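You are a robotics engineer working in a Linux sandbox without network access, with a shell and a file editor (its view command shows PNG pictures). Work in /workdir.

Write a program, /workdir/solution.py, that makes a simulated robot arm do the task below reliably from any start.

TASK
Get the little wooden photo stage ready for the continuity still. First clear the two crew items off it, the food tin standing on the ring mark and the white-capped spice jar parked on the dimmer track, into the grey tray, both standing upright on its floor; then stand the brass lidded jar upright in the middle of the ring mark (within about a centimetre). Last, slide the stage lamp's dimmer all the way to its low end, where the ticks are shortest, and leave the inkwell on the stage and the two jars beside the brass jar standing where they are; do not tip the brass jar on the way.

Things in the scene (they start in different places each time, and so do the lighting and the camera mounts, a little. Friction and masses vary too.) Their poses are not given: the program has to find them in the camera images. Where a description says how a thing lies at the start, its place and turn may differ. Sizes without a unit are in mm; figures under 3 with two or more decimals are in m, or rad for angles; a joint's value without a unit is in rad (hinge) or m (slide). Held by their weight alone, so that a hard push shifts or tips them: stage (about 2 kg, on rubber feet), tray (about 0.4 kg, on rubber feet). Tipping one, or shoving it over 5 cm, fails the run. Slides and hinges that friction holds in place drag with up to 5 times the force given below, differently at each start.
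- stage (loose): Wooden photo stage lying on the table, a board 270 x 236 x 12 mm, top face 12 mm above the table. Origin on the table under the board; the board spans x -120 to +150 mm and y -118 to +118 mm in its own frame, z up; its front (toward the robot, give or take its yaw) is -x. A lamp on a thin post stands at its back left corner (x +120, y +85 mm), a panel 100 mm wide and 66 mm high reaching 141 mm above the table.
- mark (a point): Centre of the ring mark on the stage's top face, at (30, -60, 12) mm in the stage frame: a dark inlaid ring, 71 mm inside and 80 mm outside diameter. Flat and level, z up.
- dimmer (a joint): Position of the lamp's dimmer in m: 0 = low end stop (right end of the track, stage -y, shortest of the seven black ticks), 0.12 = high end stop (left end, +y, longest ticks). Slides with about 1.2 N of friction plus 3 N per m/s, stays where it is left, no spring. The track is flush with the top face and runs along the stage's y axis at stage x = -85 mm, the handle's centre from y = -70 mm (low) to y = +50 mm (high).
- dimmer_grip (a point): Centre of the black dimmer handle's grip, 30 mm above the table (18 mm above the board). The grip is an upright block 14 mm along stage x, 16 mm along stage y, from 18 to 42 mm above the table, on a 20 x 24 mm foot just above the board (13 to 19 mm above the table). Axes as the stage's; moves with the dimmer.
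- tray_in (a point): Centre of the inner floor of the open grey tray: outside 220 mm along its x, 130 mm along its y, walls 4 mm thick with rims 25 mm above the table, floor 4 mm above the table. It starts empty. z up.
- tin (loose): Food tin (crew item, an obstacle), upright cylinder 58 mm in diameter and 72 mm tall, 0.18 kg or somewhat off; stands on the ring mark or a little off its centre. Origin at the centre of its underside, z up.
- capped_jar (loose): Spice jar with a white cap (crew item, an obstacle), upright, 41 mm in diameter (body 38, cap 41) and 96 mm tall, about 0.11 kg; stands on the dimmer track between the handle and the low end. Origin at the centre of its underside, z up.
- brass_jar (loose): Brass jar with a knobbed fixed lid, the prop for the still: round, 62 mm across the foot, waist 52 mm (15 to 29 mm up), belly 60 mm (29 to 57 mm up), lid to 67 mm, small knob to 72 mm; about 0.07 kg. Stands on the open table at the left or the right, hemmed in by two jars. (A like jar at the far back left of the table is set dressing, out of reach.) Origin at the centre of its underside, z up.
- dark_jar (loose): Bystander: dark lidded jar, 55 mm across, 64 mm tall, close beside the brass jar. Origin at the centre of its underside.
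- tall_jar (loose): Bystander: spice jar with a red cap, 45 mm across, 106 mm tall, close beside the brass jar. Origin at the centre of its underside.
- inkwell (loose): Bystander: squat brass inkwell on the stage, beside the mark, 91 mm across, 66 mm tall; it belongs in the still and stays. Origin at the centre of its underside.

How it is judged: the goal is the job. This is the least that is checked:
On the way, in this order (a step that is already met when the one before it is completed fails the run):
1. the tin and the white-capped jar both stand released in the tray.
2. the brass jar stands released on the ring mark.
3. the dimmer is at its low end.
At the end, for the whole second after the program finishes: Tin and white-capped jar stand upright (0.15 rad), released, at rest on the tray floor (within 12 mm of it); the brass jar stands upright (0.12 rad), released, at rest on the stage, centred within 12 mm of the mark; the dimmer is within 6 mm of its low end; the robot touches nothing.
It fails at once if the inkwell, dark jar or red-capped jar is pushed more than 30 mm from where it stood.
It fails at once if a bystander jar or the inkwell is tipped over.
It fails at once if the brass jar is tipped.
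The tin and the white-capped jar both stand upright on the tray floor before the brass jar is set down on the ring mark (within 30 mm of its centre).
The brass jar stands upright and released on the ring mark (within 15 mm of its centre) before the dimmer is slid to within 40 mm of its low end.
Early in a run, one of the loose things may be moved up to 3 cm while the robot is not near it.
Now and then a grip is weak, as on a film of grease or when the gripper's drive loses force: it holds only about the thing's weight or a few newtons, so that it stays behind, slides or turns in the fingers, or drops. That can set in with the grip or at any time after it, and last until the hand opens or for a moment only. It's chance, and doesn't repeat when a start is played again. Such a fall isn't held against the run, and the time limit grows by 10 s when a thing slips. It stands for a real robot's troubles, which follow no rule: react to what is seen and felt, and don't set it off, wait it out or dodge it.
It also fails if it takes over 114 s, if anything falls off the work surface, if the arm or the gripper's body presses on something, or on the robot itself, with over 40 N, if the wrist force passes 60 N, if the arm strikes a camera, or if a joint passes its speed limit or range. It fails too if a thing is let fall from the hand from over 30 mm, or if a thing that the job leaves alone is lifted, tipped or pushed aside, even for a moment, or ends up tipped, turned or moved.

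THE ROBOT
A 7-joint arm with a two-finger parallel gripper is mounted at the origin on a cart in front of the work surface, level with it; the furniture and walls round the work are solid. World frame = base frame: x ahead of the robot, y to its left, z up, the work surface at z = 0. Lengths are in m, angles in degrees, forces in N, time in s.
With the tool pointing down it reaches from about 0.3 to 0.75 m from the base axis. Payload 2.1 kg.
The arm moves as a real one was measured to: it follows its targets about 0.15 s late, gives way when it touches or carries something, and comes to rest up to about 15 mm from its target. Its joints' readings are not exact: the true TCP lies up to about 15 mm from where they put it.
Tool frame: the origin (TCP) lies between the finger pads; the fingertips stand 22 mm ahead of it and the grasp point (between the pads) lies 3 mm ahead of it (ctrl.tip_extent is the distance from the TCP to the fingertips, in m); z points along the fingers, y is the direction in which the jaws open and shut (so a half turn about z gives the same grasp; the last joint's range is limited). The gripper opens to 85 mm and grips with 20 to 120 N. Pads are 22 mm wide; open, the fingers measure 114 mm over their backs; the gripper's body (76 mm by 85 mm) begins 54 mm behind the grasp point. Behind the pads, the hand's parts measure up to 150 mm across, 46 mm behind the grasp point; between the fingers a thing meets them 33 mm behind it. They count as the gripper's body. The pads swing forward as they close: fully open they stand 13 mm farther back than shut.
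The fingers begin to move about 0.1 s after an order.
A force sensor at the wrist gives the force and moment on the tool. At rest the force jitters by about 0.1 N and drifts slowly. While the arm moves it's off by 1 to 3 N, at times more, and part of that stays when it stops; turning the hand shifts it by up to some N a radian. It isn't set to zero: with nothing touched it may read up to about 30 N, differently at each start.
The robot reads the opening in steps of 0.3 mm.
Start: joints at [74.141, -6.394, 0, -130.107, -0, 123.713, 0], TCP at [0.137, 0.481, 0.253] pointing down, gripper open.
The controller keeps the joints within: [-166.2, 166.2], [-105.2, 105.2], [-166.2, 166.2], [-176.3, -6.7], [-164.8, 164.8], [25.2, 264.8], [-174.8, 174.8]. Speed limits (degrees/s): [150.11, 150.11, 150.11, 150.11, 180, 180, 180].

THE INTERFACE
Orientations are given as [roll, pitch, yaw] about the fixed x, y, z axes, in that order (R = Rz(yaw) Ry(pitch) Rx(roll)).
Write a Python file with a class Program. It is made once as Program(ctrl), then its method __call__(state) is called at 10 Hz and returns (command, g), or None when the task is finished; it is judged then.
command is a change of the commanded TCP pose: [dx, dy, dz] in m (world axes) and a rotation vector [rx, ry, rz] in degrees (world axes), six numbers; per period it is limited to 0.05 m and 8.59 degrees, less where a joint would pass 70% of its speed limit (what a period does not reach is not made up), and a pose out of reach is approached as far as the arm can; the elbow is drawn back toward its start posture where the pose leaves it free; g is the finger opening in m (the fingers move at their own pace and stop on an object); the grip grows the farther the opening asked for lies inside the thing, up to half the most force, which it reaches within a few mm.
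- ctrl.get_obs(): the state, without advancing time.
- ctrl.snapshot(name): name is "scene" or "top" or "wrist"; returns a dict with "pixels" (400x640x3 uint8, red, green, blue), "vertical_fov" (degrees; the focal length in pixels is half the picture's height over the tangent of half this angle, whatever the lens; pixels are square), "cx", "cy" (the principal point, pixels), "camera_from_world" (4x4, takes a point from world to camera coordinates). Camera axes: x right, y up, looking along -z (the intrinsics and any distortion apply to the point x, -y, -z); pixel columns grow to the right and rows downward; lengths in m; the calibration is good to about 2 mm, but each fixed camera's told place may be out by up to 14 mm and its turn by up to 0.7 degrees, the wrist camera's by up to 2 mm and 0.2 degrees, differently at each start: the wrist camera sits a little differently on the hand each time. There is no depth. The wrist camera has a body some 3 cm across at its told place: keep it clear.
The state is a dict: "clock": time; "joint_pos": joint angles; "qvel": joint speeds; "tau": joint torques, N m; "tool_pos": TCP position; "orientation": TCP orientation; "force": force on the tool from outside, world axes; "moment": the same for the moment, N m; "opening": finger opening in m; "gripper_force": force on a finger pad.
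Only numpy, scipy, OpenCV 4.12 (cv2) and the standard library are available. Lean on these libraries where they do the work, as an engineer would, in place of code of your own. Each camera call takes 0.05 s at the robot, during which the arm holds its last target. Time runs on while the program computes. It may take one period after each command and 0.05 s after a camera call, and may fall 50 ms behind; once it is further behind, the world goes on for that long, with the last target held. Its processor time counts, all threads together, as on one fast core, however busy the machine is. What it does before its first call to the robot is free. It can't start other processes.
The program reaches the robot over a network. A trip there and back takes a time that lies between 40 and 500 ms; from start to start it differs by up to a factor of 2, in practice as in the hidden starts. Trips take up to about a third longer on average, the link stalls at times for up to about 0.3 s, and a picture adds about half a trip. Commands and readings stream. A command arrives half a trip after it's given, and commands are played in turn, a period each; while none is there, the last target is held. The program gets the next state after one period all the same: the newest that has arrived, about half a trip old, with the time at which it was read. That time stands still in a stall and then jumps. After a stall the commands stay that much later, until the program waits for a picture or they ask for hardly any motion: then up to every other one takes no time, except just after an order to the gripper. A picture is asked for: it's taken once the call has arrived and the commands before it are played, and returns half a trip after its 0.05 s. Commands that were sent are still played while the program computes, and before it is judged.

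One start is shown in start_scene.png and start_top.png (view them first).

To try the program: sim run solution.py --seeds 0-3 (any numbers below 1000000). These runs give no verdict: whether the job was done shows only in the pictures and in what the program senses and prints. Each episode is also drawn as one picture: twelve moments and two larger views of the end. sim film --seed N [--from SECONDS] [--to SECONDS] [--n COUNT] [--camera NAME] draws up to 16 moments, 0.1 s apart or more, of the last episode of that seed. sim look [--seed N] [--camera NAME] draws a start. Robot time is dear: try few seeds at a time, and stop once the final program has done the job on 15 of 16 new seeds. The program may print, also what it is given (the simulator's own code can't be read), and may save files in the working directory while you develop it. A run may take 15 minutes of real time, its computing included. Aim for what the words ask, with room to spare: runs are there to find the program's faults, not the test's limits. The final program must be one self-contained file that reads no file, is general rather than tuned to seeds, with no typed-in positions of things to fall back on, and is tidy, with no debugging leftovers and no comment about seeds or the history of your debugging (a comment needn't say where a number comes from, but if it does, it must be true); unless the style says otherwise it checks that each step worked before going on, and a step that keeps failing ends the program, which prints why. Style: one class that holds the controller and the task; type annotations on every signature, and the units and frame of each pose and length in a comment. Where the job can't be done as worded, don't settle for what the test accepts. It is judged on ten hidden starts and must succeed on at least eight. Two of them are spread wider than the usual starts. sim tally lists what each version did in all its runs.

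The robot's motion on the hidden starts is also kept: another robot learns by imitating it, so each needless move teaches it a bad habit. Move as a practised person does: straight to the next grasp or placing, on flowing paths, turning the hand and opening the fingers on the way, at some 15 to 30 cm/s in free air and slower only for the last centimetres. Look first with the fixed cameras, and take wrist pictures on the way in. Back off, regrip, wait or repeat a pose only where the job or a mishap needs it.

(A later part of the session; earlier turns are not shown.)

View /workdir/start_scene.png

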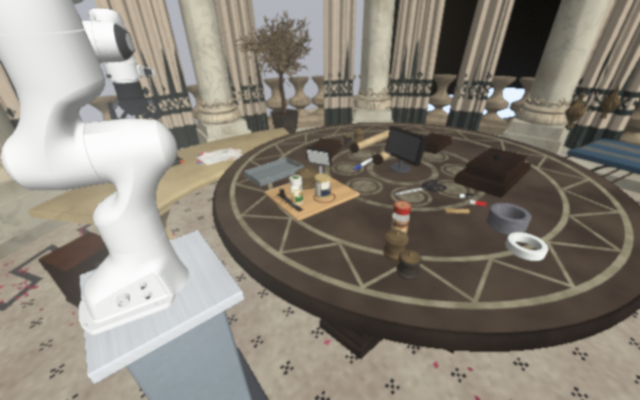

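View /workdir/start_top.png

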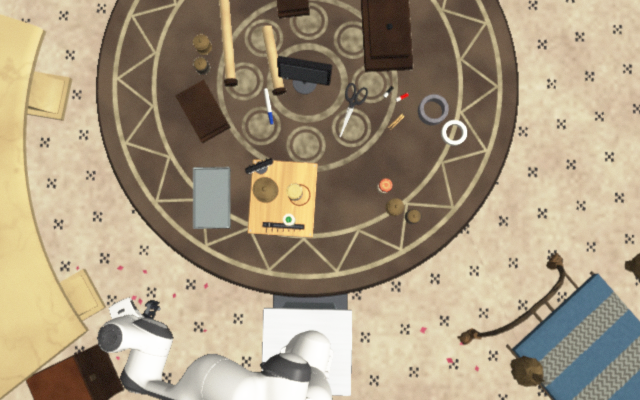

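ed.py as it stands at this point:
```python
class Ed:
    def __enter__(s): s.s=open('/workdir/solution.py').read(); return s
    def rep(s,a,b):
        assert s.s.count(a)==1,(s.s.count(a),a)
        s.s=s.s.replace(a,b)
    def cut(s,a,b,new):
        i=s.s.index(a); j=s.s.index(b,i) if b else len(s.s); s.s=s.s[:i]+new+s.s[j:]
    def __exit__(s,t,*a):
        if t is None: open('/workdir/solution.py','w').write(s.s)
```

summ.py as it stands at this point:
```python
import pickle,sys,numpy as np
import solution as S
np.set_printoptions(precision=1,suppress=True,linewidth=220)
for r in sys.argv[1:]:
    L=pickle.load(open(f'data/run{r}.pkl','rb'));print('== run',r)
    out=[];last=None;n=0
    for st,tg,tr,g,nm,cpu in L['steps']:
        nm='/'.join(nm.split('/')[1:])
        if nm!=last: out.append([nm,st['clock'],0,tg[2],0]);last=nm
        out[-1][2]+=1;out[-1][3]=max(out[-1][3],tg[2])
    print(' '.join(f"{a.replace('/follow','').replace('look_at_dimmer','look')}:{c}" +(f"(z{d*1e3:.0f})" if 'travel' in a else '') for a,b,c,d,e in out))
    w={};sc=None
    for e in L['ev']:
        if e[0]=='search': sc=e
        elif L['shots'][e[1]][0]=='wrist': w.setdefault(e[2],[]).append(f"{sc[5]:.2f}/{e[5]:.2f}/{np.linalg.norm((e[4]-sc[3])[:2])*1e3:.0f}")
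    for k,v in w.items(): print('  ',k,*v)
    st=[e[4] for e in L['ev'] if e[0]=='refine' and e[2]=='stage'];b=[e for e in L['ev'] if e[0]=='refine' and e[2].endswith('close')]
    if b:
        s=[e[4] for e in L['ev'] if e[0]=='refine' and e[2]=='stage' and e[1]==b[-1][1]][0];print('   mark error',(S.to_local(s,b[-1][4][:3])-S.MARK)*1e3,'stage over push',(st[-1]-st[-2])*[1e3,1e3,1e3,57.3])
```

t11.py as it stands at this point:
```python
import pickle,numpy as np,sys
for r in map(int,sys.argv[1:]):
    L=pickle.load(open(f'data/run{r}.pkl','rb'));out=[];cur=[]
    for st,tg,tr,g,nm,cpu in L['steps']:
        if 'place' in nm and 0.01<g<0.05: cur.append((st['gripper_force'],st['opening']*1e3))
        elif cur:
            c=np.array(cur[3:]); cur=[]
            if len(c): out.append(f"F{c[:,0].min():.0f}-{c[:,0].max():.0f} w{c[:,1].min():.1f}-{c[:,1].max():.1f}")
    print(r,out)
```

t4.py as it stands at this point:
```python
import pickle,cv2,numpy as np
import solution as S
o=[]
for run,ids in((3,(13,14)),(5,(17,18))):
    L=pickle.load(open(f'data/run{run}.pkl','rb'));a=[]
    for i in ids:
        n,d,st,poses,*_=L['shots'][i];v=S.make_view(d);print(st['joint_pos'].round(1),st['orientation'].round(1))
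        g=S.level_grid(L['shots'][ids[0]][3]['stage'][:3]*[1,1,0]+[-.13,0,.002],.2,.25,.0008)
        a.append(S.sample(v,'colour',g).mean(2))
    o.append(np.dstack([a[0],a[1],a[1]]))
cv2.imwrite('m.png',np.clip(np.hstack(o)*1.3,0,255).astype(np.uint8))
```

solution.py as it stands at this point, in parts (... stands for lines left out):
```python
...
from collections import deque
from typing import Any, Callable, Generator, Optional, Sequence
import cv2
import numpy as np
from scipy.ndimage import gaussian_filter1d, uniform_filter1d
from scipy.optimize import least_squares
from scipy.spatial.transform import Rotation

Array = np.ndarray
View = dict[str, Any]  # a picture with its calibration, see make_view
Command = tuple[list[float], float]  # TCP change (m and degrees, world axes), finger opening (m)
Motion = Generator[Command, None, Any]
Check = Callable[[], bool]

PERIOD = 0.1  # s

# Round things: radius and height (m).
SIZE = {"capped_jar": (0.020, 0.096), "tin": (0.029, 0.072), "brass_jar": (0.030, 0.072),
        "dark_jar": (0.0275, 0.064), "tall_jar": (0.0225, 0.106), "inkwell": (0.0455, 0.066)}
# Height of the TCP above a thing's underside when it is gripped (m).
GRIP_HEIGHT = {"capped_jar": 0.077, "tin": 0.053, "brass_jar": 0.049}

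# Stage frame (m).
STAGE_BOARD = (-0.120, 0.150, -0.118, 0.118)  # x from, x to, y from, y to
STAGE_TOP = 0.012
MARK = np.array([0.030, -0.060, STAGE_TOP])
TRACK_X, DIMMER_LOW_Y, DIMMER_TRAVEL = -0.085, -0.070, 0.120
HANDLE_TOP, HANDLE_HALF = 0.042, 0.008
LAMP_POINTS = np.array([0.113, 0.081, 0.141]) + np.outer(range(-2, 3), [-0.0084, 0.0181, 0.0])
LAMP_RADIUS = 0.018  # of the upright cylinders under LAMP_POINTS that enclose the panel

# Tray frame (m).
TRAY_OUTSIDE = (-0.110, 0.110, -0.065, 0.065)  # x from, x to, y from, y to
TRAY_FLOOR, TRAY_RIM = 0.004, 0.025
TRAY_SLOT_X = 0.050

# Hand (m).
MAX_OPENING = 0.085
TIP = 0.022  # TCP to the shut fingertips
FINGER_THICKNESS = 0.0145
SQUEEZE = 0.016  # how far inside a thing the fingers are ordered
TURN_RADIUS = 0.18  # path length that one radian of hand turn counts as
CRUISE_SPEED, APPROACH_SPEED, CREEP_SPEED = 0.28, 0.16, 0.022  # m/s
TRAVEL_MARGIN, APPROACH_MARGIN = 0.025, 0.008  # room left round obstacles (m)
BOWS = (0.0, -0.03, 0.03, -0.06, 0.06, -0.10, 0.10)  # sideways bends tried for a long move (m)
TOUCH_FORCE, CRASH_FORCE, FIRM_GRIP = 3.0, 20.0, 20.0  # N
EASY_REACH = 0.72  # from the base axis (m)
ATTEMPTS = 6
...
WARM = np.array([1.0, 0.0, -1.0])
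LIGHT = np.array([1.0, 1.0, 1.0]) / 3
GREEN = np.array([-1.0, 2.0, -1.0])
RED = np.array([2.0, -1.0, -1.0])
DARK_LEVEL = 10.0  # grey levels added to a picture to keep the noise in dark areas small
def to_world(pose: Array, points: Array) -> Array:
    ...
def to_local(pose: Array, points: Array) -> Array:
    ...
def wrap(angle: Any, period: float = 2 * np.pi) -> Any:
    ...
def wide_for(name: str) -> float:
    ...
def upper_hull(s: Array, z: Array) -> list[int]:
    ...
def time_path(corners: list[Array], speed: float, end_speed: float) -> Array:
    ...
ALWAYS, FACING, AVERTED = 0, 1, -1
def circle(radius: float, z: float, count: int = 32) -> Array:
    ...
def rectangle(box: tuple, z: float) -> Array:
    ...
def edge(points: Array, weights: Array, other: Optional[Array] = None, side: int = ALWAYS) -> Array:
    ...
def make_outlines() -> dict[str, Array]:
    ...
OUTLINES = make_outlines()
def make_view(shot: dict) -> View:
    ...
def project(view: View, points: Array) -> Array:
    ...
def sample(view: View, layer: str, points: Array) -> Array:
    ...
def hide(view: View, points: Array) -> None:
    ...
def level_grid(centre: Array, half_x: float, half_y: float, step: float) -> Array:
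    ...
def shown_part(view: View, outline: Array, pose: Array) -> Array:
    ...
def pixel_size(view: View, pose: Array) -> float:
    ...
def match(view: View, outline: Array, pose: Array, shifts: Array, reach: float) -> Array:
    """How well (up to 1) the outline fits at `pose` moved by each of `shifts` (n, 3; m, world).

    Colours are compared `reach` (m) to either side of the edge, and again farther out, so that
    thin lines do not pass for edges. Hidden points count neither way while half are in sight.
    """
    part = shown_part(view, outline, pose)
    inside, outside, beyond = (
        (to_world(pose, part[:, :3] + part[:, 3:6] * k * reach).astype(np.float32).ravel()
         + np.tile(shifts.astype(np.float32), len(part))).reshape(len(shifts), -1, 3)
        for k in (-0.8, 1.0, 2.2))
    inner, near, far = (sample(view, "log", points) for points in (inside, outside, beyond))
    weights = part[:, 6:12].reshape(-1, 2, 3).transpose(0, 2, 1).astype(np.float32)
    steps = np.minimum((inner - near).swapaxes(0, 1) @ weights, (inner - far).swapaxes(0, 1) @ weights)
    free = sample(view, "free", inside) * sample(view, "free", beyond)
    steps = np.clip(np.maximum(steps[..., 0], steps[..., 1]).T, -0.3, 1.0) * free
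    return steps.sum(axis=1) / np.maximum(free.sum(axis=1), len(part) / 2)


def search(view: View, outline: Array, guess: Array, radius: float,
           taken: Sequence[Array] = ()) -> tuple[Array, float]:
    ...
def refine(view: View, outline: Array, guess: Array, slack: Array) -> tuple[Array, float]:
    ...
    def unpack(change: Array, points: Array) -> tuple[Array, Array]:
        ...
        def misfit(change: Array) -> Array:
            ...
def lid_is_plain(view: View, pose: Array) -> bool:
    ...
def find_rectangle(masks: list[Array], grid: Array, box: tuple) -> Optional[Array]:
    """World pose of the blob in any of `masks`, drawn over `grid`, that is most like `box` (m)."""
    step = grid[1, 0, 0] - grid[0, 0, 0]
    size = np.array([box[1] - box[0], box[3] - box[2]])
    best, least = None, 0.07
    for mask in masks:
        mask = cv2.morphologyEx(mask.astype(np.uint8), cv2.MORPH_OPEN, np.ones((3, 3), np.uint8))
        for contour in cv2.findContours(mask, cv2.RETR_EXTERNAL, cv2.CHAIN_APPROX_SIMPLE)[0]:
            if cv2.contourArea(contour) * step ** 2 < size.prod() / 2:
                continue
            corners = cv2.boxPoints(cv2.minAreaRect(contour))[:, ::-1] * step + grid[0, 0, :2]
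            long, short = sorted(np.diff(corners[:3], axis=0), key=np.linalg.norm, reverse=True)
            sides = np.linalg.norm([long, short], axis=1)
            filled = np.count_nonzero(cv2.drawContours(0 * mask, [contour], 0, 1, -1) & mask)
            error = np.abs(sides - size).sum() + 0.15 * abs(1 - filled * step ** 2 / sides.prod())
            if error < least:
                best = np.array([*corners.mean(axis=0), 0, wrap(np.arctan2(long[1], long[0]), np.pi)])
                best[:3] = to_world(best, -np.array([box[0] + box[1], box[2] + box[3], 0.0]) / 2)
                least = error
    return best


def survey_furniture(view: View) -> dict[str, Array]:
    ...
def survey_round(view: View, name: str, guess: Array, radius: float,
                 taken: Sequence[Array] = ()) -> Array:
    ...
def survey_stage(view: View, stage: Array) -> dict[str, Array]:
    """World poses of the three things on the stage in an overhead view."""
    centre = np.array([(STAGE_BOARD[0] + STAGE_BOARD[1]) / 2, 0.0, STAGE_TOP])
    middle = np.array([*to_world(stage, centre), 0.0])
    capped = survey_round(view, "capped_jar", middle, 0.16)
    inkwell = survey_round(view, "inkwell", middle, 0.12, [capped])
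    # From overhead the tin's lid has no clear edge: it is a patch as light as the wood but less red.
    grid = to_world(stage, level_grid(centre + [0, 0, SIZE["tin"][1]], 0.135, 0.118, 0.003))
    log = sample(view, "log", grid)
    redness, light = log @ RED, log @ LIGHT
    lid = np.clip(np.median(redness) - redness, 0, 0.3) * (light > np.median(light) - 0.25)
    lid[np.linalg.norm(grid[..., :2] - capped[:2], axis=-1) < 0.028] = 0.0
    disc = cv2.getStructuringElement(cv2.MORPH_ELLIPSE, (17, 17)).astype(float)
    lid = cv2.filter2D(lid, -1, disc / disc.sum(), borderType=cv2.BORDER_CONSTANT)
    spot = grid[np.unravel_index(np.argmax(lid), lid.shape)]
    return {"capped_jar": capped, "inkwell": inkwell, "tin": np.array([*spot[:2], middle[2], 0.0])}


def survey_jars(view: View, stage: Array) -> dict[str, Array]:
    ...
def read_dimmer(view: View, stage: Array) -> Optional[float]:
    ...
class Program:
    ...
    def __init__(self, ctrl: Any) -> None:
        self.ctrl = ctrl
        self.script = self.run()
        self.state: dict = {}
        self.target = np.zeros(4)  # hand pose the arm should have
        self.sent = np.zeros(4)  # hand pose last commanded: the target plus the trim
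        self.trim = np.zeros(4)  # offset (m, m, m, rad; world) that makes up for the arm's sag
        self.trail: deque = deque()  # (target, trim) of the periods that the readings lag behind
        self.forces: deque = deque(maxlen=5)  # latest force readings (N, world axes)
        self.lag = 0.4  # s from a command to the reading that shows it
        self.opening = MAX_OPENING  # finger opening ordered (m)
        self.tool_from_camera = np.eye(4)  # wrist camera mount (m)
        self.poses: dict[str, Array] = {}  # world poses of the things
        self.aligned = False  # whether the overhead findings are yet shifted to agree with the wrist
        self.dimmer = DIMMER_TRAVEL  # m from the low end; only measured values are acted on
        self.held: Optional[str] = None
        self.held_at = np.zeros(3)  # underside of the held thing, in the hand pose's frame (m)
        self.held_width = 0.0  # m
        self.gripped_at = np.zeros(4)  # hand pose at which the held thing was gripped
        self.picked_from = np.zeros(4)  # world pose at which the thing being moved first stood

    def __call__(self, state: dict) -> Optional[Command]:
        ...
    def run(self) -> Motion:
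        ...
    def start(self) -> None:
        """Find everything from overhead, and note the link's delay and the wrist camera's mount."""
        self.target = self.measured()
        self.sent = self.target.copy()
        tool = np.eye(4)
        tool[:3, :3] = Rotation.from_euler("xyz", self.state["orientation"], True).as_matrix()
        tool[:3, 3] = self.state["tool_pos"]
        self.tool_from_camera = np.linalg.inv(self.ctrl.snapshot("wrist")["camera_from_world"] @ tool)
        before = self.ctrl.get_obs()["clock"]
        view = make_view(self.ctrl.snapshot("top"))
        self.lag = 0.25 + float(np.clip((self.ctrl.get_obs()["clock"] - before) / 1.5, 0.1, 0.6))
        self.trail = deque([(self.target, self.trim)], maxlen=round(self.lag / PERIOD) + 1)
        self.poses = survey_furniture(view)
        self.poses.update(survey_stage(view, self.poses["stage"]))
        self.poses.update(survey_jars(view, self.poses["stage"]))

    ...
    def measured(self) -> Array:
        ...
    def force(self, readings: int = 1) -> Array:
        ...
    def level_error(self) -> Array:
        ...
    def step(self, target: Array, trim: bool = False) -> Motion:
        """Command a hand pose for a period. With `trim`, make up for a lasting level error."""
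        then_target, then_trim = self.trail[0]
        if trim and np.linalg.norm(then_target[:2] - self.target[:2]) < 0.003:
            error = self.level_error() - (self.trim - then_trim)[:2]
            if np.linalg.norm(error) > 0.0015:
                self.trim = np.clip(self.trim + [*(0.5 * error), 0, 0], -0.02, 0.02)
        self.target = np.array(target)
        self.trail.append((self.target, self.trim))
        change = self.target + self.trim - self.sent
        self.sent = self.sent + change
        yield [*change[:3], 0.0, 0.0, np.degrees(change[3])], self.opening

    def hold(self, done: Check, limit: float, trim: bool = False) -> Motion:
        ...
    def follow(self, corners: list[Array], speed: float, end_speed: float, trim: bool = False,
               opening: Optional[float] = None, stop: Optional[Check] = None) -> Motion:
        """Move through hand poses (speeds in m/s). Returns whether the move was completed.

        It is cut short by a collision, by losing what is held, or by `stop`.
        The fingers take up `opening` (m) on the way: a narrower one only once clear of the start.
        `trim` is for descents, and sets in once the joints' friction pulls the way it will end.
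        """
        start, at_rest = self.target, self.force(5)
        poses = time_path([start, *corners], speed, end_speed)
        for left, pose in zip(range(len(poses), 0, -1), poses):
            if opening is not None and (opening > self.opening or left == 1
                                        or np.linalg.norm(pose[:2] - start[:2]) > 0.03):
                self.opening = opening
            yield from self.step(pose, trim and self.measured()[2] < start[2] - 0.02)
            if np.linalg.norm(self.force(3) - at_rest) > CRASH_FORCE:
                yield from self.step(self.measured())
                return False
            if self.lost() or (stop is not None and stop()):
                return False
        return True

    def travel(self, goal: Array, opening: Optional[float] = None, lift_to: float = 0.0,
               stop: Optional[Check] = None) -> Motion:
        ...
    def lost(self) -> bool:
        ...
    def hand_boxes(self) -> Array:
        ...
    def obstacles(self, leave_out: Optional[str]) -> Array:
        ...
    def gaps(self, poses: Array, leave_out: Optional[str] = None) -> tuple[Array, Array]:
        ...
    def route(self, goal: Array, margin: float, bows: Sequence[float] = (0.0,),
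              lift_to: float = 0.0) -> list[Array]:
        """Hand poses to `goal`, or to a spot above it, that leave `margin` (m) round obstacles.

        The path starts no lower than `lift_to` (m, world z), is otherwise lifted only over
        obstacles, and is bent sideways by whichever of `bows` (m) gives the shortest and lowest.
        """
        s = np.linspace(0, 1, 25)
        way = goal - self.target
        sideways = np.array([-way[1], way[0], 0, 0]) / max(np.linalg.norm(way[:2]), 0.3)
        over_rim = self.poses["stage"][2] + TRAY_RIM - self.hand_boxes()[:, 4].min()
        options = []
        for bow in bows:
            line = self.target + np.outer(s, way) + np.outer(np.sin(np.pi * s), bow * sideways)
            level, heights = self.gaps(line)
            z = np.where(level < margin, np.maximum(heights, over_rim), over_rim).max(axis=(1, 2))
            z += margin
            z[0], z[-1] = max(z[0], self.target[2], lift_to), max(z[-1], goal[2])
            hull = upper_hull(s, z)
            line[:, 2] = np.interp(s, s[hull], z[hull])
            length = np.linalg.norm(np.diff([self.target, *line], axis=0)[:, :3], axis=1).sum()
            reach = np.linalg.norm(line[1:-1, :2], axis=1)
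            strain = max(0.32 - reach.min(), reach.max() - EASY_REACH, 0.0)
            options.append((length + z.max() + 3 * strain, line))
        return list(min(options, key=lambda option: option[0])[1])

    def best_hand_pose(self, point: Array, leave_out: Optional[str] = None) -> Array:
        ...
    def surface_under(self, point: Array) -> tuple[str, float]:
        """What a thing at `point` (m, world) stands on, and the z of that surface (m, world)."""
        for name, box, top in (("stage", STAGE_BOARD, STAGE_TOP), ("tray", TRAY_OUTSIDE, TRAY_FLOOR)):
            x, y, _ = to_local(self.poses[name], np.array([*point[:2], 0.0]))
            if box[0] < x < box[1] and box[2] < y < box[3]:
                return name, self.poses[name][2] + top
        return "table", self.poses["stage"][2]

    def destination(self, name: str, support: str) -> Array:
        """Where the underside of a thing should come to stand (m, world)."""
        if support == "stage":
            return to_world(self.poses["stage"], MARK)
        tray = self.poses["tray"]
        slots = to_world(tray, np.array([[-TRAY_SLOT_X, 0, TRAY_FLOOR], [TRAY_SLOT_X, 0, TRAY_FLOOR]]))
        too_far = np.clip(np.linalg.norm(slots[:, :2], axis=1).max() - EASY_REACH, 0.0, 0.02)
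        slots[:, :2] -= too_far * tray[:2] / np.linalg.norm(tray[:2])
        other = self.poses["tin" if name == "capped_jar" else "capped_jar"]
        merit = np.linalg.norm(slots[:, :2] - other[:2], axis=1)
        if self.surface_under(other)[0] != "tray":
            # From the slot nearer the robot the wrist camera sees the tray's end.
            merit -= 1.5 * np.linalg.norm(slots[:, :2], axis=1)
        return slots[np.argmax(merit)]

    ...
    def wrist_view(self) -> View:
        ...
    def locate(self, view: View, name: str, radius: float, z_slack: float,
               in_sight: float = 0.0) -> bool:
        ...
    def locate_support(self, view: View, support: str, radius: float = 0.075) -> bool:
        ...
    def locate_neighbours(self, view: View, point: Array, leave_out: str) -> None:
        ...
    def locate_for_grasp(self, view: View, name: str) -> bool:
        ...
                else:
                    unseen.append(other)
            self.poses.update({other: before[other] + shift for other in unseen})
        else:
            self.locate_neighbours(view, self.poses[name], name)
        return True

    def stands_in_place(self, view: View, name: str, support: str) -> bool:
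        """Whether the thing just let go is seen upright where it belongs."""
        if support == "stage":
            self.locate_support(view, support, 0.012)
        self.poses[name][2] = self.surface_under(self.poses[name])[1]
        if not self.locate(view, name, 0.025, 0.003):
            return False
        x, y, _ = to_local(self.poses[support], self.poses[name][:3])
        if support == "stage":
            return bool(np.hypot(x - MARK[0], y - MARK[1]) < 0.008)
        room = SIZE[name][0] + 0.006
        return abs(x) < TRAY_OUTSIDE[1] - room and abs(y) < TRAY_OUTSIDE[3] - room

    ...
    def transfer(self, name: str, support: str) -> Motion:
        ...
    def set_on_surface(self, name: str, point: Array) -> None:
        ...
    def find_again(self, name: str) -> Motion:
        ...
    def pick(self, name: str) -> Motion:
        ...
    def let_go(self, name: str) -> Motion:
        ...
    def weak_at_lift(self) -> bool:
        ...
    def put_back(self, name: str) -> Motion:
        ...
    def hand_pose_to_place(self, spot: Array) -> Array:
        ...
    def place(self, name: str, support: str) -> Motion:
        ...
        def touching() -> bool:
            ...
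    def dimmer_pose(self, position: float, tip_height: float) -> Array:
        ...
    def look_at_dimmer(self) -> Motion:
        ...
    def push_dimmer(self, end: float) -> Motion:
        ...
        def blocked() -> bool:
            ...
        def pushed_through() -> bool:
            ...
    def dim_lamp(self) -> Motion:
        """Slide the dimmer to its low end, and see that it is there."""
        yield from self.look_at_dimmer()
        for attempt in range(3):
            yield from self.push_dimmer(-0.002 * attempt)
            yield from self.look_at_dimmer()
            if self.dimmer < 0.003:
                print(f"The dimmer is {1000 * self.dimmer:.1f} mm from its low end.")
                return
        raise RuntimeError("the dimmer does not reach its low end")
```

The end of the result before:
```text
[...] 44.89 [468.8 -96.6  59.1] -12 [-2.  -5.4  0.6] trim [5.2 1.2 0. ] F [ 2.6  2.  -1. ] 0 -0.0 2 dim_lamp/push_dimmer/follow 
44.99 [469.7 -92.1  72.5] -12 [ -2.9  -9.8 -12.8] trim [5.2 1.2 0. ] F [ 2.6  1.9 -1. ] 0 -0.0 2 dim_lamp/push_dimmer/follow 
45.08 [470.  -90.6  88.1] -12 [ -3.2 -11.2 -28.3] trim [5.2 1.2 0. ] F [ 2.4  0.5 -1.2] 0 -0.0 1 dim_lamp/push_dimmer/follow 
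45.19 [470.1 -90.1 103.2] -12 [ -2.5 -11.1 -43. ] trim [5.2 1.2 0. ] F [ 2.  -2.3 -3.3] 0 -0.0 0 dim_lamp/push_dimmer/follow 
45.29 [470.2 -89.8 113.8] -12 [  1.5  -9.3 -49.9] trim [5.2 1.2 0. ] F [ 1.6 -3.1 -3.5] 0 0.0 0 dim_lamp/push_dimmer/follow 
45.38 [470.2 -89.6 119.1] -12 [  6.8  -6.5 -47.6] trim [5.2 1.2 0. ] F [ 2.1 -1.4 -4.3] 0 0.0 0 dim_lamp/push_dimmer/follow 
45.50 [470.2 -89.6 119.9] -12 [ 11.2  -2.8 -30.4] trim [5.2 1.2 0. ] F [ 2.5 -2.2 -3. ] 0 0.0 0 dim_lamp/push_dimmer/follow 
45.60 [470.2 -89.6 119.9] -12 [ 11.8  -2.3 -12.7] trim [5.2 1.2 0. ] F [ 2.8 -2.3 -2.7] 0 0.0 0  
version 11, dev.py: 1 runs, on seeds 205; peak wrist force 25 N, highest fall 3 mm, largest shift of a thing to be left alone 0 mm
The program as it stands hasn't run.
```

```bash
cd /workdir && cat > t12.py <<'E'
import pickle,numpy as np,sys,solution as S
np.set_printoptions(precision=1,suppress=True,linewidth=200)
for r in map(int,sys.argv[1:]):
    L=pickle.load(open(f'data/run{r}.pkl','rb'));St=L['steps']
    zs=[]
    for a,b in zip(St,St[1:]):
        if a[4].endswith('pick/hold') and 'place' in b[4]: zs.append(f"r{np.hypot(*a[1][:2])*1e3:.0f}:{(a[0]['tool_pos'][2]-a[1][2])*1e3:.1f}")
    print(r,'grasp dz',zs)
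    f0=None
    for a,b in zip(St,St[1:]):
        if f0 is None and 'push' in b[4]: f0=a[0]['force']
        if a[4].endswith('push_dimmer') and b[4].endswith('follow'):
            print('    push end r',round(np.hypot(*a[1][:2])*1e3),'err',(a[0]['tool_pos']-a[1][:3])*1e3,'F',a[0]['force']-f0)
    out=[]
    for i,(n,d,st,*_) in enumerate(L['shots']):
        es=[e for e in L['ev'] if e[1]==i and e[0]=='refine' and e[2]=='stage']
        if n=='wrist' and es and st['opening']<.01:
            v=S.make_view(d); p=S.read_dimmer(v,es[-1][4]); out.append(None if p is None else round(p*1e3,1))
    print('    dimmer',out)
E
python3 t12.py 3 4 6 7 8 9 13 14 15 16 18 19
```

```text
3 grasp dz ['r614:-1.3', 'r687:-0.5', 'r689:-0.2', 'r689:1.3', 'r537:0.4']
    push end r 584 err [-0.  17.8  1. ] F [-3.9  7.9  2.1]
    dimmer [116.0, 0.0]
4 grasp dz ['r595:-0.5', 'r693:0.3', 'r693:0.1']
    push end r 587 err [ 7.4 16.6 -3.6] F [ 1.1  6.2 -1.5]
    dimmer [109.0, 0.0]
6 grasp dz ['r647:0.4', 'r714:0.1', 'r589:-0.4']
    push end r 616 err [13.1  7.3 -2.6] F [1.8 4.5 0.9]
    dimmer [118.0, 0.0]
7 grasp dz ['r479:0.7', 'r652:-1.2', 'r520:0.4']
    push end r 481 err [ 7.4  8.7 -2.3] F [-1.2  3.5  2.7]
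    dimmer [111.0, 0.0]
8 grasp dz ['r534:-0.4', 'r676:0.7', 'r600:0.4']
    push end r 525 err [-1.   9.2  1.4] F [-3.3  4.9  1.3]
    dimmer [112.5, 0.5]
9 grasp dz ['r537:-0.2', 'r688:-0.1', 'r532:0.6']
    push end r 512 err [-7.4  9.8  2.8] F [-2.2  3.8  2.3]
    dimmer [108.5, 0.0]
13 grasp dz ['r463:-0.0', 'r543:-0.5', 'r568:1.0']
    push end r 460 err [-4.8 13.6  3.3] F [-2.9  4.7  3.4]
    dimmer [107.5, 0.5]
14 grasp dz ['r511:0.1', 'r602:-0.5', 'r591:0.4']
    push end r 478 err [-1.9  5.8  1.6] F [-0.5  0.5  1. ]
    dimmer [96.5, 0.0]
15 grasp dz ['r506:0.5', 'r572:-0.3', 'r708:-0.1']
    push end r 491 err [ 5.7 16.  -0.9] F [-1.   7.4  2.1]
    dimmer [98.0, 0.0]
16 grasp dz ['r611:0.1', 'r709:-0.1', 'r706:0.3']
    push end r 599 err [-2.   9.4 -0.7] F [-1.9  4.9  3.4]
    dimmer [119.0, 0.0]
18 grasp dz ['r593:-0.8', 'r597:-0.2', 'r664:-0.4', 'r678:0.1', 'r693:0.6', 'r528:0.7', 'r530:1.1']
    push end r 568 err [ 7.8  6.4 -2.2] F [-0.6  2.3  1.9]
    dimmer [120.0, 1.5]
19 grasp dz ['r486:0.3', 'r565:-0.0', 'r684:0.3', 'r679:13.2']
    push end r 483 err [ 1.1  7.3 14.7] F [-3.9  2.9  6.9]
    push end r 479 err [ 0.9  8.4 15.8] F [0.1 2.  1.2]
    dimmer [97.0, 3.0, -0.5]
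```

```bash
cd /workdir && python3 - <<'E'
from ed import Ed
with Ed() as e:
    e.rep('''        change = self.target + self.trim - self.sent
''','''        change = self.target + self.trim - self.sent
        # The controller drops what exceeds its limits, so keep the excess for the next period.
        change /= max(1.0, np.linalg.norm(change[:3]) / MAX_STEP, abs(change[3]) / MAX_TURN)
''')
    e.rep('''PERIOD = 0.1  # s
''','''PERIOD = 0.1  # s
MAX_STEP, MAX_TURN = 0.035, np.radians(8.5)  # most that is commanded in a period (m, rad)
''')
    e.rep('''        start, at_rest = self.target, self.force(5)
''','''        start, at_rest = self.target, np.array([self.force(5), self.untouched])
''')
    e.rep("if np.linalg.norm(self.force(3) - at_rest) > CRASH_FORCE:","if np.linalg.norm(self.force(3) - at_rest, axis=1).min() > CRASH_FORCE:")
    e.rep('''        self.lag = 0.4  #''','''        self.untouched = np.zeros(3)  # force reading with nothing touched (N, world axes)
        self.lag = 0.4  #''')
    e.rep('''        self.sent = self.target.copy()
''','''        self.sent = self.target.copy()
        self.untouched = self.force()
''')
    e.rep('''        self.sent = np.zeros(4)  # hand pose last commanded: the target plus the trim''','''        self.sent = np.zeros(4)  # hand pose last commanded; it follows the target plus the trim''')
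E
awk 'length>100{print FILENAME": "FNR": "length}' solution.py; python3 -m pyflakes solution.py 2>&1 | head; sed -n '/def transfer/,/def dimmer_pose/p' solution.py
```

```text
solution.py: 245: 103
solution.py: 338: 102
solution.py: 377: 101
solution.py: 439: 101
solution.py: 473: 102
solution.py: 616: 101
solution.py: 631: 102
solution.py: 642: 103
solution.py: 843: 101
solution.py: 855: 102
    def transfer(self, name: str, support: str) -> Motion:
        """Move a thing to its place on the tray or the stage, starting over after a mishap."""
        self.picked_from = self.poses[name].copy()
        for _ in range(ATTEMPTS):
            mishap = None if self.held else (yield from self.pick(name))
            mishap = mishap or (yield from self.place(name, support))
            if mishap is None:
                return
            if self.lost():
                self.held, mishap = None, "it slipped from the hand"
                if np.linalg.norm((self.measured() - self.gripped_at)[:2]) > 0.06:
                    self.set_on_surface(name, self.measured())
            print(f"Trouble with the {name} at {self.state['clock']:.1f} s: {mishap}.")
        raise RuntimeError(f"the {name} is not on the {support} after {ATTEMPTS} tries: {mishap}")

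    def set_on_surface(self, name: str, point: Array) -> None:
        """Take a thing to stand on whatever is under `point` (m, world)."""
        self.poses[name] = np.array([*point[:2], self.surface_under(point)[1], 0.0])

    def find_again(self, name: str) -> Motion:
        """Look from higher up for a thing that is not where it was thought to be."""
        here, origin = self.poses[name][:2], self.picked_from[:2]
        steps = 1 + int(np.linalg.norm(origin - here) / 0.15)
        for spot in np.linspace(here, origin, steps):
            spot = spot * min(1.0, 0.68 / np.linalg.norm(spot))
            yield from self.travel(self.best_hand_pose(np.array([*spot, 0.25])))
            view = self.wrist_view()
            self.set_on_surface(name, spot)
            taken = [self.poses[other] for other in SIZE if other != name]
            finds = [search(view, OUTLINES[key], self.poses[name], 0.2, taken)
                     for key in (name, f"{name} on wood") if key in OUTLINES]
            for guess, _ in sorted(finds, key=lambda find: -find[1]):
                self.set_on_surface(name, guess)
                if self.locate(view, name, 0.015, 0.002, 0.6):
                    return
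        raise RuntimeError(f"the {name} is nowhere to be seen standing")

    def pick(self, name: str) -> Motion:
        """Go to a thing, looking at it on the way in, and grip it. Returns a mishap or None."""
        radius, height = SIZE[name]
        grip = np.array([0.0, 0.0, GRIP_HEIGHT[name]])
        look = self.best_hand_pose(self.poses[name][:3] + grip, name)
        look[2] = self.poses[name][2] + height + TIP + 0.05
        if not (yield from self.travel(look, wide_for(name))):
            return "the hand met something on the way to it"
        if not self.locate_for_grasp(self.wrist_view(), name):
            yield from self.find_again(name)
            return "it was not where it was expected"
        grasp = self.best_hand_pose(self.poses[name][:3] + grip, name)
        above = grasp + [0, 0, height - grip[2] + TIP + 0.012, 0]
        path = [*self.route(above, APPROACH_MARGIN), grasp]
        if not (yield from self.follow(path, APPROACH_SPEED, 0.03, trim=True)):
            return "the hand met something on the way down"
        yield from self.hold(lambda: np.linalg.norm(self.level_error()) < 0.0045, 1.5, trim=True)
        self.opening = 2 * radius - SQUEEZE
        firm = yield from self.hold(lambda: self.state["gripper_force"] > FIRM_GRIP, 0.8 + self.lag)
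        self.held_width = self.state["opening"]
        if not firm or not -0.009 < self.held_width - 2 * radius < 0.004:
            yield from self.let_go(name)
            return "the fingers got no good grip"
        self.held, self.gripped_at = name, self.target
        self.held_at = to_local(self.measured(), self.poses[name][:3]) * [1, 0, 1]
        return None

    def let_go(self, name: str) -> Motion:
        """Stop pressing down, and open the fingers round a thing that stands on its own."""
        self.held = None
        self.opening = wide_for(name)
        yield from self.step(np.array([*self.target[:2], self.measured()[2], self.target[3]]))
        yield from self.step(self.target)

    def weak_at_lift(self) -> bool:
        """Whether the grip has gone weak while the hand is still about above where it gripped."""
        return (self.state["gripper_force"] < FIRM_GRIP
                and np.linalg.norm((self.target - self.gripped_at)[:2]) < 0.06)

    def put_back(self, name: str) -> Motion:
        """Stand the held thing where it came from, once the readings show that it is still held."""
        if (yield from self.hold(self.lost, self.lag + 0.2)):
            return
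        above = np.array([*self.gripped_at[:2], self.target[2], self.gripped_at[3]])
        yield from self.follow([above, self.gripped_at], APPROACH_SPEED, 0.025)
        if not self.lost():
            yield from self.hold(lambda: self.measured()[2] < self.target[2] + 0.004, self.lag + 0.2)
            yield from self.let_go(name)

    def hand_pose_to_place(self, spot: Array) -> Array:
        """Hand pose that puts the underside of the held thing at `spot` (m, world)."""
        pose = self.best_hand_pose(spot - [0, 0, self.held_at[2]])
        pose[:3] += spot - to_world(pose, self.held_at)
        return pose

    def place(self, name: str, support: str) -> Motion:
        """Stand the held thing in its place and see that it is there. Returns a mishap or None."""
        look = self.hand_pose_to_place(self.destination(name, support)) + [0, 0, 0.055, 0]
        # Straight up until the fingers are above its top, so as not to tip a thing that stays behind.
        clear = self.poses[name][2] + SIZE[name][1] + TIP + 0.028
        if not (yield from self.travel(look, lift_to=clear, stop=self.weak_at_lift)):
            if not self.weak_at_lift():
                return "it met something on the way"
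            yield from self.put_back(name)
            return "the grip went weak"
        view = self.wrist_view()
        if not self.locate_support(view, support):
            raise RuntimeError(f"the {support} is not where it was")
        self.locate_neighbours(view, self.destination(name, support), name)
        down = self.hand_pose_to_place(self.destination(name, support))
        hanging = self.force()[2]

        def touching() -> bool:
            return self.force()[2] - hanging > TOUCH_FORCE and self.measured()[2] < down[2] + 0.03

        path = [*self.route(down + [0, 0, 0.03, 0], APPROACH_MARGIN), down + [0, 0, 0.006, 0]]
        yield from self.follow(path, APPROACH_SPEED, 0.025, trim=True, stop=touching)
        if support == "stage":
            yield from self.hold(lambda: np.linalg.norm(self.level_error()) < 0.004, 1.2, trim=True)
        while not touching() and not self.lost() and self.target[2] > down[2] - 0.025:
            yield from self.step(self.target - [0, 0, CREEP_SPEED * PERIOD, 0], trim=True)
        if not self.lost():
            self.poses[name] = np.array([*to_world(self.measured(), self.held_at), 0.0])
            yield from self.let_go(name)
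            if self.stands_in_place(self.wrist_view(), name, support):
                return None
        return "it is not seen standing in its place"

    def dimmer_pose(self, position: float, tip_height: float) -> Array:
```

```bash
cd /workdir && python3 - <<'E'
from ed import Ed
with Ed() as e:
    e.rep('''            mishap = None if self.held else (yield from self.pick(name))
            mishap = mishap or (yield from self.place(name, support))
''','''            mishap = None
            if not self.held:
                mishap = yield from self.approach(name)
                if mishap is None and self.in_place(name, support):
                    return
                mishap = mishap or (yield from self.grip(name))
            mishap = mishap or (yield from self.place(name, support))
''')
    e.cut("    def pick(","        path = [*self.route(above, APPROACH_MARGIN), grasp]",'''    def grasp_pose(self, name: str) -> Array:
        """Hand pose in which to grip a thing."""
        return self.best_hand_pose(self.poses[name][:3] + [0, 0, GRIP_HEIGHT[name]], name)

    def approach(self, name: str) -> Motion:
        """Go above a thing and measure it. Returns a mishap or None."""
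        look = self.grasp_pose(name)
        look[2] = self.poses[name][2] + SIZE[name][1] + TIP + 0.05
        if not (yield from self.travel(look, wide_for(name))):
            return "the hand met something on the way to it"
        if not self.locate_for_grasp(self.wrist_view(), name):
            yield from self.find_again(name)
            return "it was not where it was expected"
        return None

    def grip(self, name: str) -> Motion:
        """Come down over a thing and grip it. Returns a mishap or None."""
        radius, height = SIZE[name]
        grasp = self.grasp_pose(name)
        above = grasp + [0, 0, height - GRIP_HEIGHT[name] + TIP + 0.012, 0]
''')
    e.cut("    def stands_in_place(","        x, y, _ = to_local(self.poses[support], self.poses[name][:3])",'''    def locate_released(self, view: View, name: str, support: str) -> bool:
        """Update the pose of the thing just let go, if it is seen standing."""
        if support == "stage":
            self.locate_support(view, support, 0.012)
        self.poses[name][2] = self.surface_under(self.poses[name])[1]
        return self.locate(view, name, 0.025, 0.003)

    def in_place(self, name: str, support: str) -> bool:
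        """Whether a thing, as last measured, stands on the mark or within the tray's walls."""
''')
    e.cut('''        if not self.lost():
            self.poses[name] = np.array([*to_world(self.measured()''',"    def dimmer_pose(",'''        if self.lost():
            return "it slipped from the hand"
        self.poses[name] = np.array([*to_world(self.measured(), self.held_at), 0.0])
        yield from self.let_go(name)
        if not self.locate_released(self.wrist_view(), name, support):
            return "it is not seen standing"
        return None if self.in_place(name, support) else "it stands off its place"

''')
    e.rep('''            return self.force()[2] - hanging > TOUCH_FORCE and self.measured()[2] < down[2] + 0.03
''','''            """A thing that has slid in the fingers touches early, which takes more to believe."""
            early = self.measured()[2] > down[2] + 0.008
            return self.force()[2] - hanging > TOUCH_FORCE * (2.5 if early else 1.0)
''')
    # line lengths
    e.rep('''    steps = np.minimum((inner - near).swapaxes(0, 1) @ weights, (inner - far).swapaxes(0, 1) @ weights)
''','''    steps = np.minimum(*((inner - outer).swapaxes(0, 1) @ weights for outer in (near, far)))
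''')
    e.rep('''                best = np.array([*corners.mean(axis=0), 0, wrap(np.arctan2(long[1], long[0]), np.pi)])
''','''                yaw = wrap(np.arctan2(long[1], long[0]), np.pi)
                best = np.array([*corners.mean(axis=0), 0.0, yaw])
''')
    e.rep("# From overhead the tin's lid has no clear edge: it is a patch as light as the wood but less red.","# From overhead the tin's lid has no clear edge: it is as light as the wood, but less red.")
    e.rep("# whether the overhead findings are yet shifted to agree with the wrist","# whether the overhead findings were shifted to agree with the wrist")
    e.rep('''        self.tool_from_camera = np.linalg.inv(self.ctrl.snapshot("wrist")["camera_from_world"] @ tool)
''','''        camera_from_world = self.ctrl.snapshot("wrist")["camera_from_world"]
        self.tool_from_camera = np.linalg.inv(camera_from_world @ tool)
''')
    e.rep('''            line[:, 2] = np.interp(s, s[hull], z[hull])''','''            line[:, 2] = np.interp(s, s[hull], z[hull])''')
    e.rep('''        for name, box, top in (("stage", STAGE_BOARD, STAGE_TOP), ("tray", TRAY_OUTSIDE, TRAY_FLOOR)):
''','''        for name, box, top in (("stage", STAGE_BOARD, STAGE_TOP),
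                               ("tray", TRAY_OUTSIDE, TRAY_FLOOR)):
''')
    e.rep('''np.array([[-TRAY_SLOT_X, 0, TRAY_FLOOR], [TRAY_SLOT_X, 0, TRAY_FLOOR]]))''','''TRAY_SLOTS)''')
    e.rep("TRAY_SLOT_X = 0.050\n","TRAY_SLOTS = np.array([[-0.050, 0.0, TRAY_FLOOR], [0.050, 0.0, TRAY_FLOOR]])\n")
    e.rep("self.measured()[2] < self.target[2] + 0.004, self.lag + 0.2)","self.measured()[2] < self.target[2] + 0.004, self.lag)")
    e.rep("# Straight up until the fingers are above its top, so as not to tip a thing that stays behind.","# Straight up until the fingers are above its top: a thing that stays behind is not tipped.")
    e.rep('''                print(f"The dimmer is {1000 * self.dimmer:.1f} mm from its low end.")''','''                print(f"The dimmer is seen {1000 * max(self.dimmer, 0):.1f} mm from its low end.")''')
E
awk 'length>100{print FILENAME": "FNR": "$0}' solution.py; sed -n '/def route/,/def best_hand/p' solution.py; grep -n "stands_in_place\|self.pick" solution.py; python3 -c "import solution"
```

```text
solution.py: 618:         """Hand pose with the TCP at `point` (m, world) that has room to spare for little turning."""
    def route(self, goal: Array, margin: float, bows: Sequence[float] = (0.0,),
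              lift_to: float = 0.0) -> list[Array]:
        """Hand poses to `goal`, or to a spot above it, that leave `margin` (m) round obstacles.

        The path starts no lower than `lift_to` (m, world z), is otherwise lifted only over
        obstacles, and is bent sideways by whichever of `bows` (m) gives the shortest and lowest.
        """
        s = np.linspace(0, 1, 25)
        way = goal - self.target
        sideways = np.array([-way[1], way[0], 0, 0]) / max(np.linalg.norm(way[:2]), 0.3)
        over_rim = self.poses["stage"][2] + TRAY_RIM - self.hand_boxes()[:, 4].min()
        options = []
        for bow in bows:
            line = self.target + np.outer(s, way) + np.outer(np.sin(np.pi * s), bow * sideways)
            level, heights = self.gaps(line)
            z = np.where(level < margin, np.maximum(heights, over_rim), over_rim).max(axis=(1, 2))
            z += margin
            z[0], z[-1] = max(z[0], self.target[2], lift_to), max(z[-1], goal[2])
            hull = upper_hull(s, z)
            line[:, 2] = np.interp(s, s[hull], z[hull])
            length = np.linalg.norm(np.diff([self.target, *line], axis=0)[:, :3], axis=1).sum()
            reach = np.linalg.norm(line[1:-1, :2], axis=1)
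            strain = max(0.32 - reach.min(), reach.max() - EASY_REACH, 0.0)
            options.append((length + z.max() + 3 * strain, line))
        return list(min(options, key=lambda option: option[0])[1])

    def best_hand_pose(self, point: Array, leave_out: Optional[str] = None) -> Array:
446:        self.picked_from = np.zeros(4)  # world pose at which the thing being moved first stood
767:        self.picked_from = self.poses[name].copy()
791:        here, origin = self.poses[name][:2], self.picked_from[:2]
```

```bash
cd /workdir && python3 - <<'E'
from ed import Ed
with Ed() as e:
    e.rep('''Hand pose with the TCP at `point` (m, world) that has room to spare for little turning.''','''Hand pose with the TCP at `point` (m, world) with room to spare for little turning.''')
    e.rep('''        room = SIZE[name][0] + 0.006
''','''        if name == "capped_jar" and abs(x) < 0.018:
            return False  # it leaves no room for the tin
        room = SIZE[name][0] + 0.006
''')
E
cat solution.py devtail.py > dev.py; sim run dev.py --seeds 206-209; python3 summ.py 20 21 22 23; python3 t11.py 20 21 22 23; python3 t12.py 20 21 22 23
```

```text
seed 206: ran (39.68 s, 0.13 s of it while the program computed)
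  peaks (forces smoothed over 0.04 s; joint_speed as a share of its limit): {'wrist_N': 10.03, 'joint_speed': 0.32}
  printed:
    The dimmer is seen 0.0 mm from its low end.
    Done at 38.3 s.
    log 23 lag 0.55
seed 207: ran (38.32 s, 0.17 s of it while the program computed)
  peaks (forces smoothed over 0.04 s; joint_speed as a share of its limit): {'wrist_N': 9.29, 'joint_speed': 0.35}
  printed:
    The dimmer is seen 0.5 mm from its low end.
    Done at 36.9 s.
    log 22 lag 0.45
seed 208: ran (38.69 s, 0.2 s of it while the program computed)
  peaks (forces smoothed over 0.04 s; joint_speed as a share of its limit): {'wrist_N': 9.74, 'joint_speed': 0.32}
  printed:
    The dimmer is seen 0.0 mm from its low end.
    Done at 37.3 s.
    log 21 lag 0.48
seed 209: ran (38.78 s, 0.13 s of it while the program computed)
  peaks (forces smoothed over 0.04 s; joint_speed as a share of its limit): {'wrist_N': 10.76, 'joint_speed': 0.24}
  printed:
    The dimmer is seen 0.0 mm from its low end.
    Done at 37.4 s.
    log 20 lag 0.46
seed 206 drawn, picture: /workdir/pics/film_25_206.png
seed 207 drawn, picture: /workdir/pics/film_25_207.png
seed 208 drawn, picture: /workdir/pics/film_25_208.png
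seed 209 drawn, picture: /workdir/pics/film_25_209.png
4 run
== run 20
approach/travel:29(z251) grip:11 grip/hold:6 place/travel:21(z158) place:9 place:7 place/let_go:2 approach/travel:25(z158) grip:11 grip/hold:6 place/travel:26(z161) place:9 place:7 place/let_go:2 approach/travel:38(z155) grip:12 grip/hold:6 place/travel:21(z181) place:9 place:10 place/let_go:2 look/travel:17(z134) push_dimmer:20 push_dimmer:9 push_dimmer:9 :1
   stage 0.75/0.88/10 0.85/0.84/3 0.92/0.89/1 0.71/0.74/2 0.93/0.91/7 0.97/0.91/4
   capped_jar 1.00/1.00/3 1.00/1.00/3 1.00/1.00/2
   tin 0.88/0.85/4 0.75/0.53/3 0.95/0.73/1
   tray 1.00/1.00/19 1.00/1.00/3
   brass_jar 0.90/1.00/5
   dark_jar 0.92/0.94/3
   tall_jar 1.00/1.00/5
   brass_jar close 0.64/0.96/2
   mark error [ 2.4 -0.8  1.2] stage over push [-3.9  1.7 -1.3  0. ]
== run 21
approach/travel:27(z251) grip:11 grip/hold:6 place/travel:18(z160) place:10 place:7 place/let_go:2 approach/travel:22(z161) grip:11 grip/hold:6 place/travel:22(z162) place:9 place:8 place/let_go:2 approach/travel:39(z152) grip:12 grip/hold:6 place/travel:25(z139) place:9 place:9 place/let_go:2 look/travel:17(z134) push_dimmer:19 push_dimmer:11 push_dimmer:9 :1
   stage 0.82/0.91/6 0.91/0.91/6 0.90/0.92/5 0.74/0.74/2 0.90/0.89/5 1.00/0.98/4
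   capped_jar 1.00/1.00/3 1.00/1.00/3 1.00/1.00/1
   tray 0.91/1.00/27 1.00/1.00/3
   tin 0.69/0.57/2 0.85/0.80/4
   brass_jar 0.84/1.00/7
   dark_jar 0.80/1.00/1
   tall_jar 0.81/1.00/2
   brass_jar close 0.48/0.94/1
   mark error [ 1.6 -0.5  0.5] stage over push [-4.   0.6 -1.1 -0.2]
== run 22
approach/travel:32(z251) grip:11 grip/hold:9 place/travel:25(z159) place:9 place:7 place/let_go:2 approach/travel:24(z158) grip:11 grip/hold:6 place/travel:25(z160) place:9 place:7 place/let_go:2 approach/travel:33(z146) grip:12 grip/hold:6 place/travel:18(z137) place:9 place:8 place/let_go:2 look/travel:17(z133) push_dimmer:19 push_dimmer:6 push_dimmer:9 :1
   stage 0.85/0.81/16 0.85/0.80/4 0.94/0.96/3 0.75/0.76/2 0.98/0.93/5 0.98/0.93/4
   capped_jar 1.00/1.00/2 0.99/0.96/1 1.00/0.95/3
   dark_jar 0.78/0.94/2 0.93/0.94/2
   tray 0.89/1.00/22 1.00/1.00/3
   tin 0.68/0.57/2 0.90/0.86/1
   brass_jar 0.90/1.00/4
   tall_jar 0.93/1.00/3
   brass_jar close 0.46/0.92/1
   mark error [-1.9 -0.3  0.9] stage over push [-3.9 -0.1 -1.7 -0.2]
== run 23
approach/travel:29(z251) grip:11 grip/hold:12 place/travel:18(z157) place:9 place:8 place/let_go:2 approach/travel:21(z157) grip:11 grip/hold:7 place/travel:22(z159) place:9 place:9 place/let_go:2 approach/travel:36(z154) grip:12 grip/hold:11 place/travel:23(z137) place:9 place:9 place/let_go:2 look/travel:17(z132) push_dimmer:19 push_dimmer:4 push_dimmer:9 :1
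   stage 0.81/0.84/15 0.86/0.84/4 0.88/0.93/2 0.76/0.75/2 0.90/0.90/6 1.00/0.98/5
   capped_jar 1.00/1.00/4 0.99/1.00/3
   tin 0.73/0.62/4 0.69/0.60/1 0.85/0.95/1
   inkwell 0.76/0.57/4
   tray 0.97/1.00/25 0.97/1.00/5
   brass_jar 0.91/1.00/10
   dark_jar 0.87/1.00/2
   tall_jar 1.00/0.94/3
   brass_jar close 0.56/0.93/3
   mark error [ 0.7 -3.7  0.7] stage over push [-4.6  0.4 -0.  -0.1]
20 ['F60-60 w39.0-39.0', 'F64-65 w56.3-56.3', 'F63-63 w54.6-54.6']
21 ['F60-60 w39.0-39.0', 'F64-64 w56.3-56.3', 'F63-63 w54.2-54.2']
22 ['F60-60 w39.0-39.0', 'F64-64 w56.3-56.3', 'F63-63 w54.2-54.2']
23 ['F60-60 w39.0-39.0', 'F64-64 w56.3-56.3', 'F63-63 w54.2-54.2']
20 grasp dz []
    push end r 458 err [ 8.  10.4 -2.1] F [-0.6  5.   2.5]
    dimmer [117.5, 0.0]
21 grasp dz []
    push end r 534 err [ 4.3 14.1  0.3] F [-3.6  7.2  4.9]
    dimmer [99.5, -0.5]
22 grasp dz []
    push end r 518 err [-0.4  7.6  1.7] F [-2.1  2.2  2.4]
    dimmer [104.0, 0.5]
23 grasp dz []
    push end r 511 err [ 5.   5.4 -3.8] F [0.4 1.5 1. ]
    dimmer [108.5, 0.0]
```

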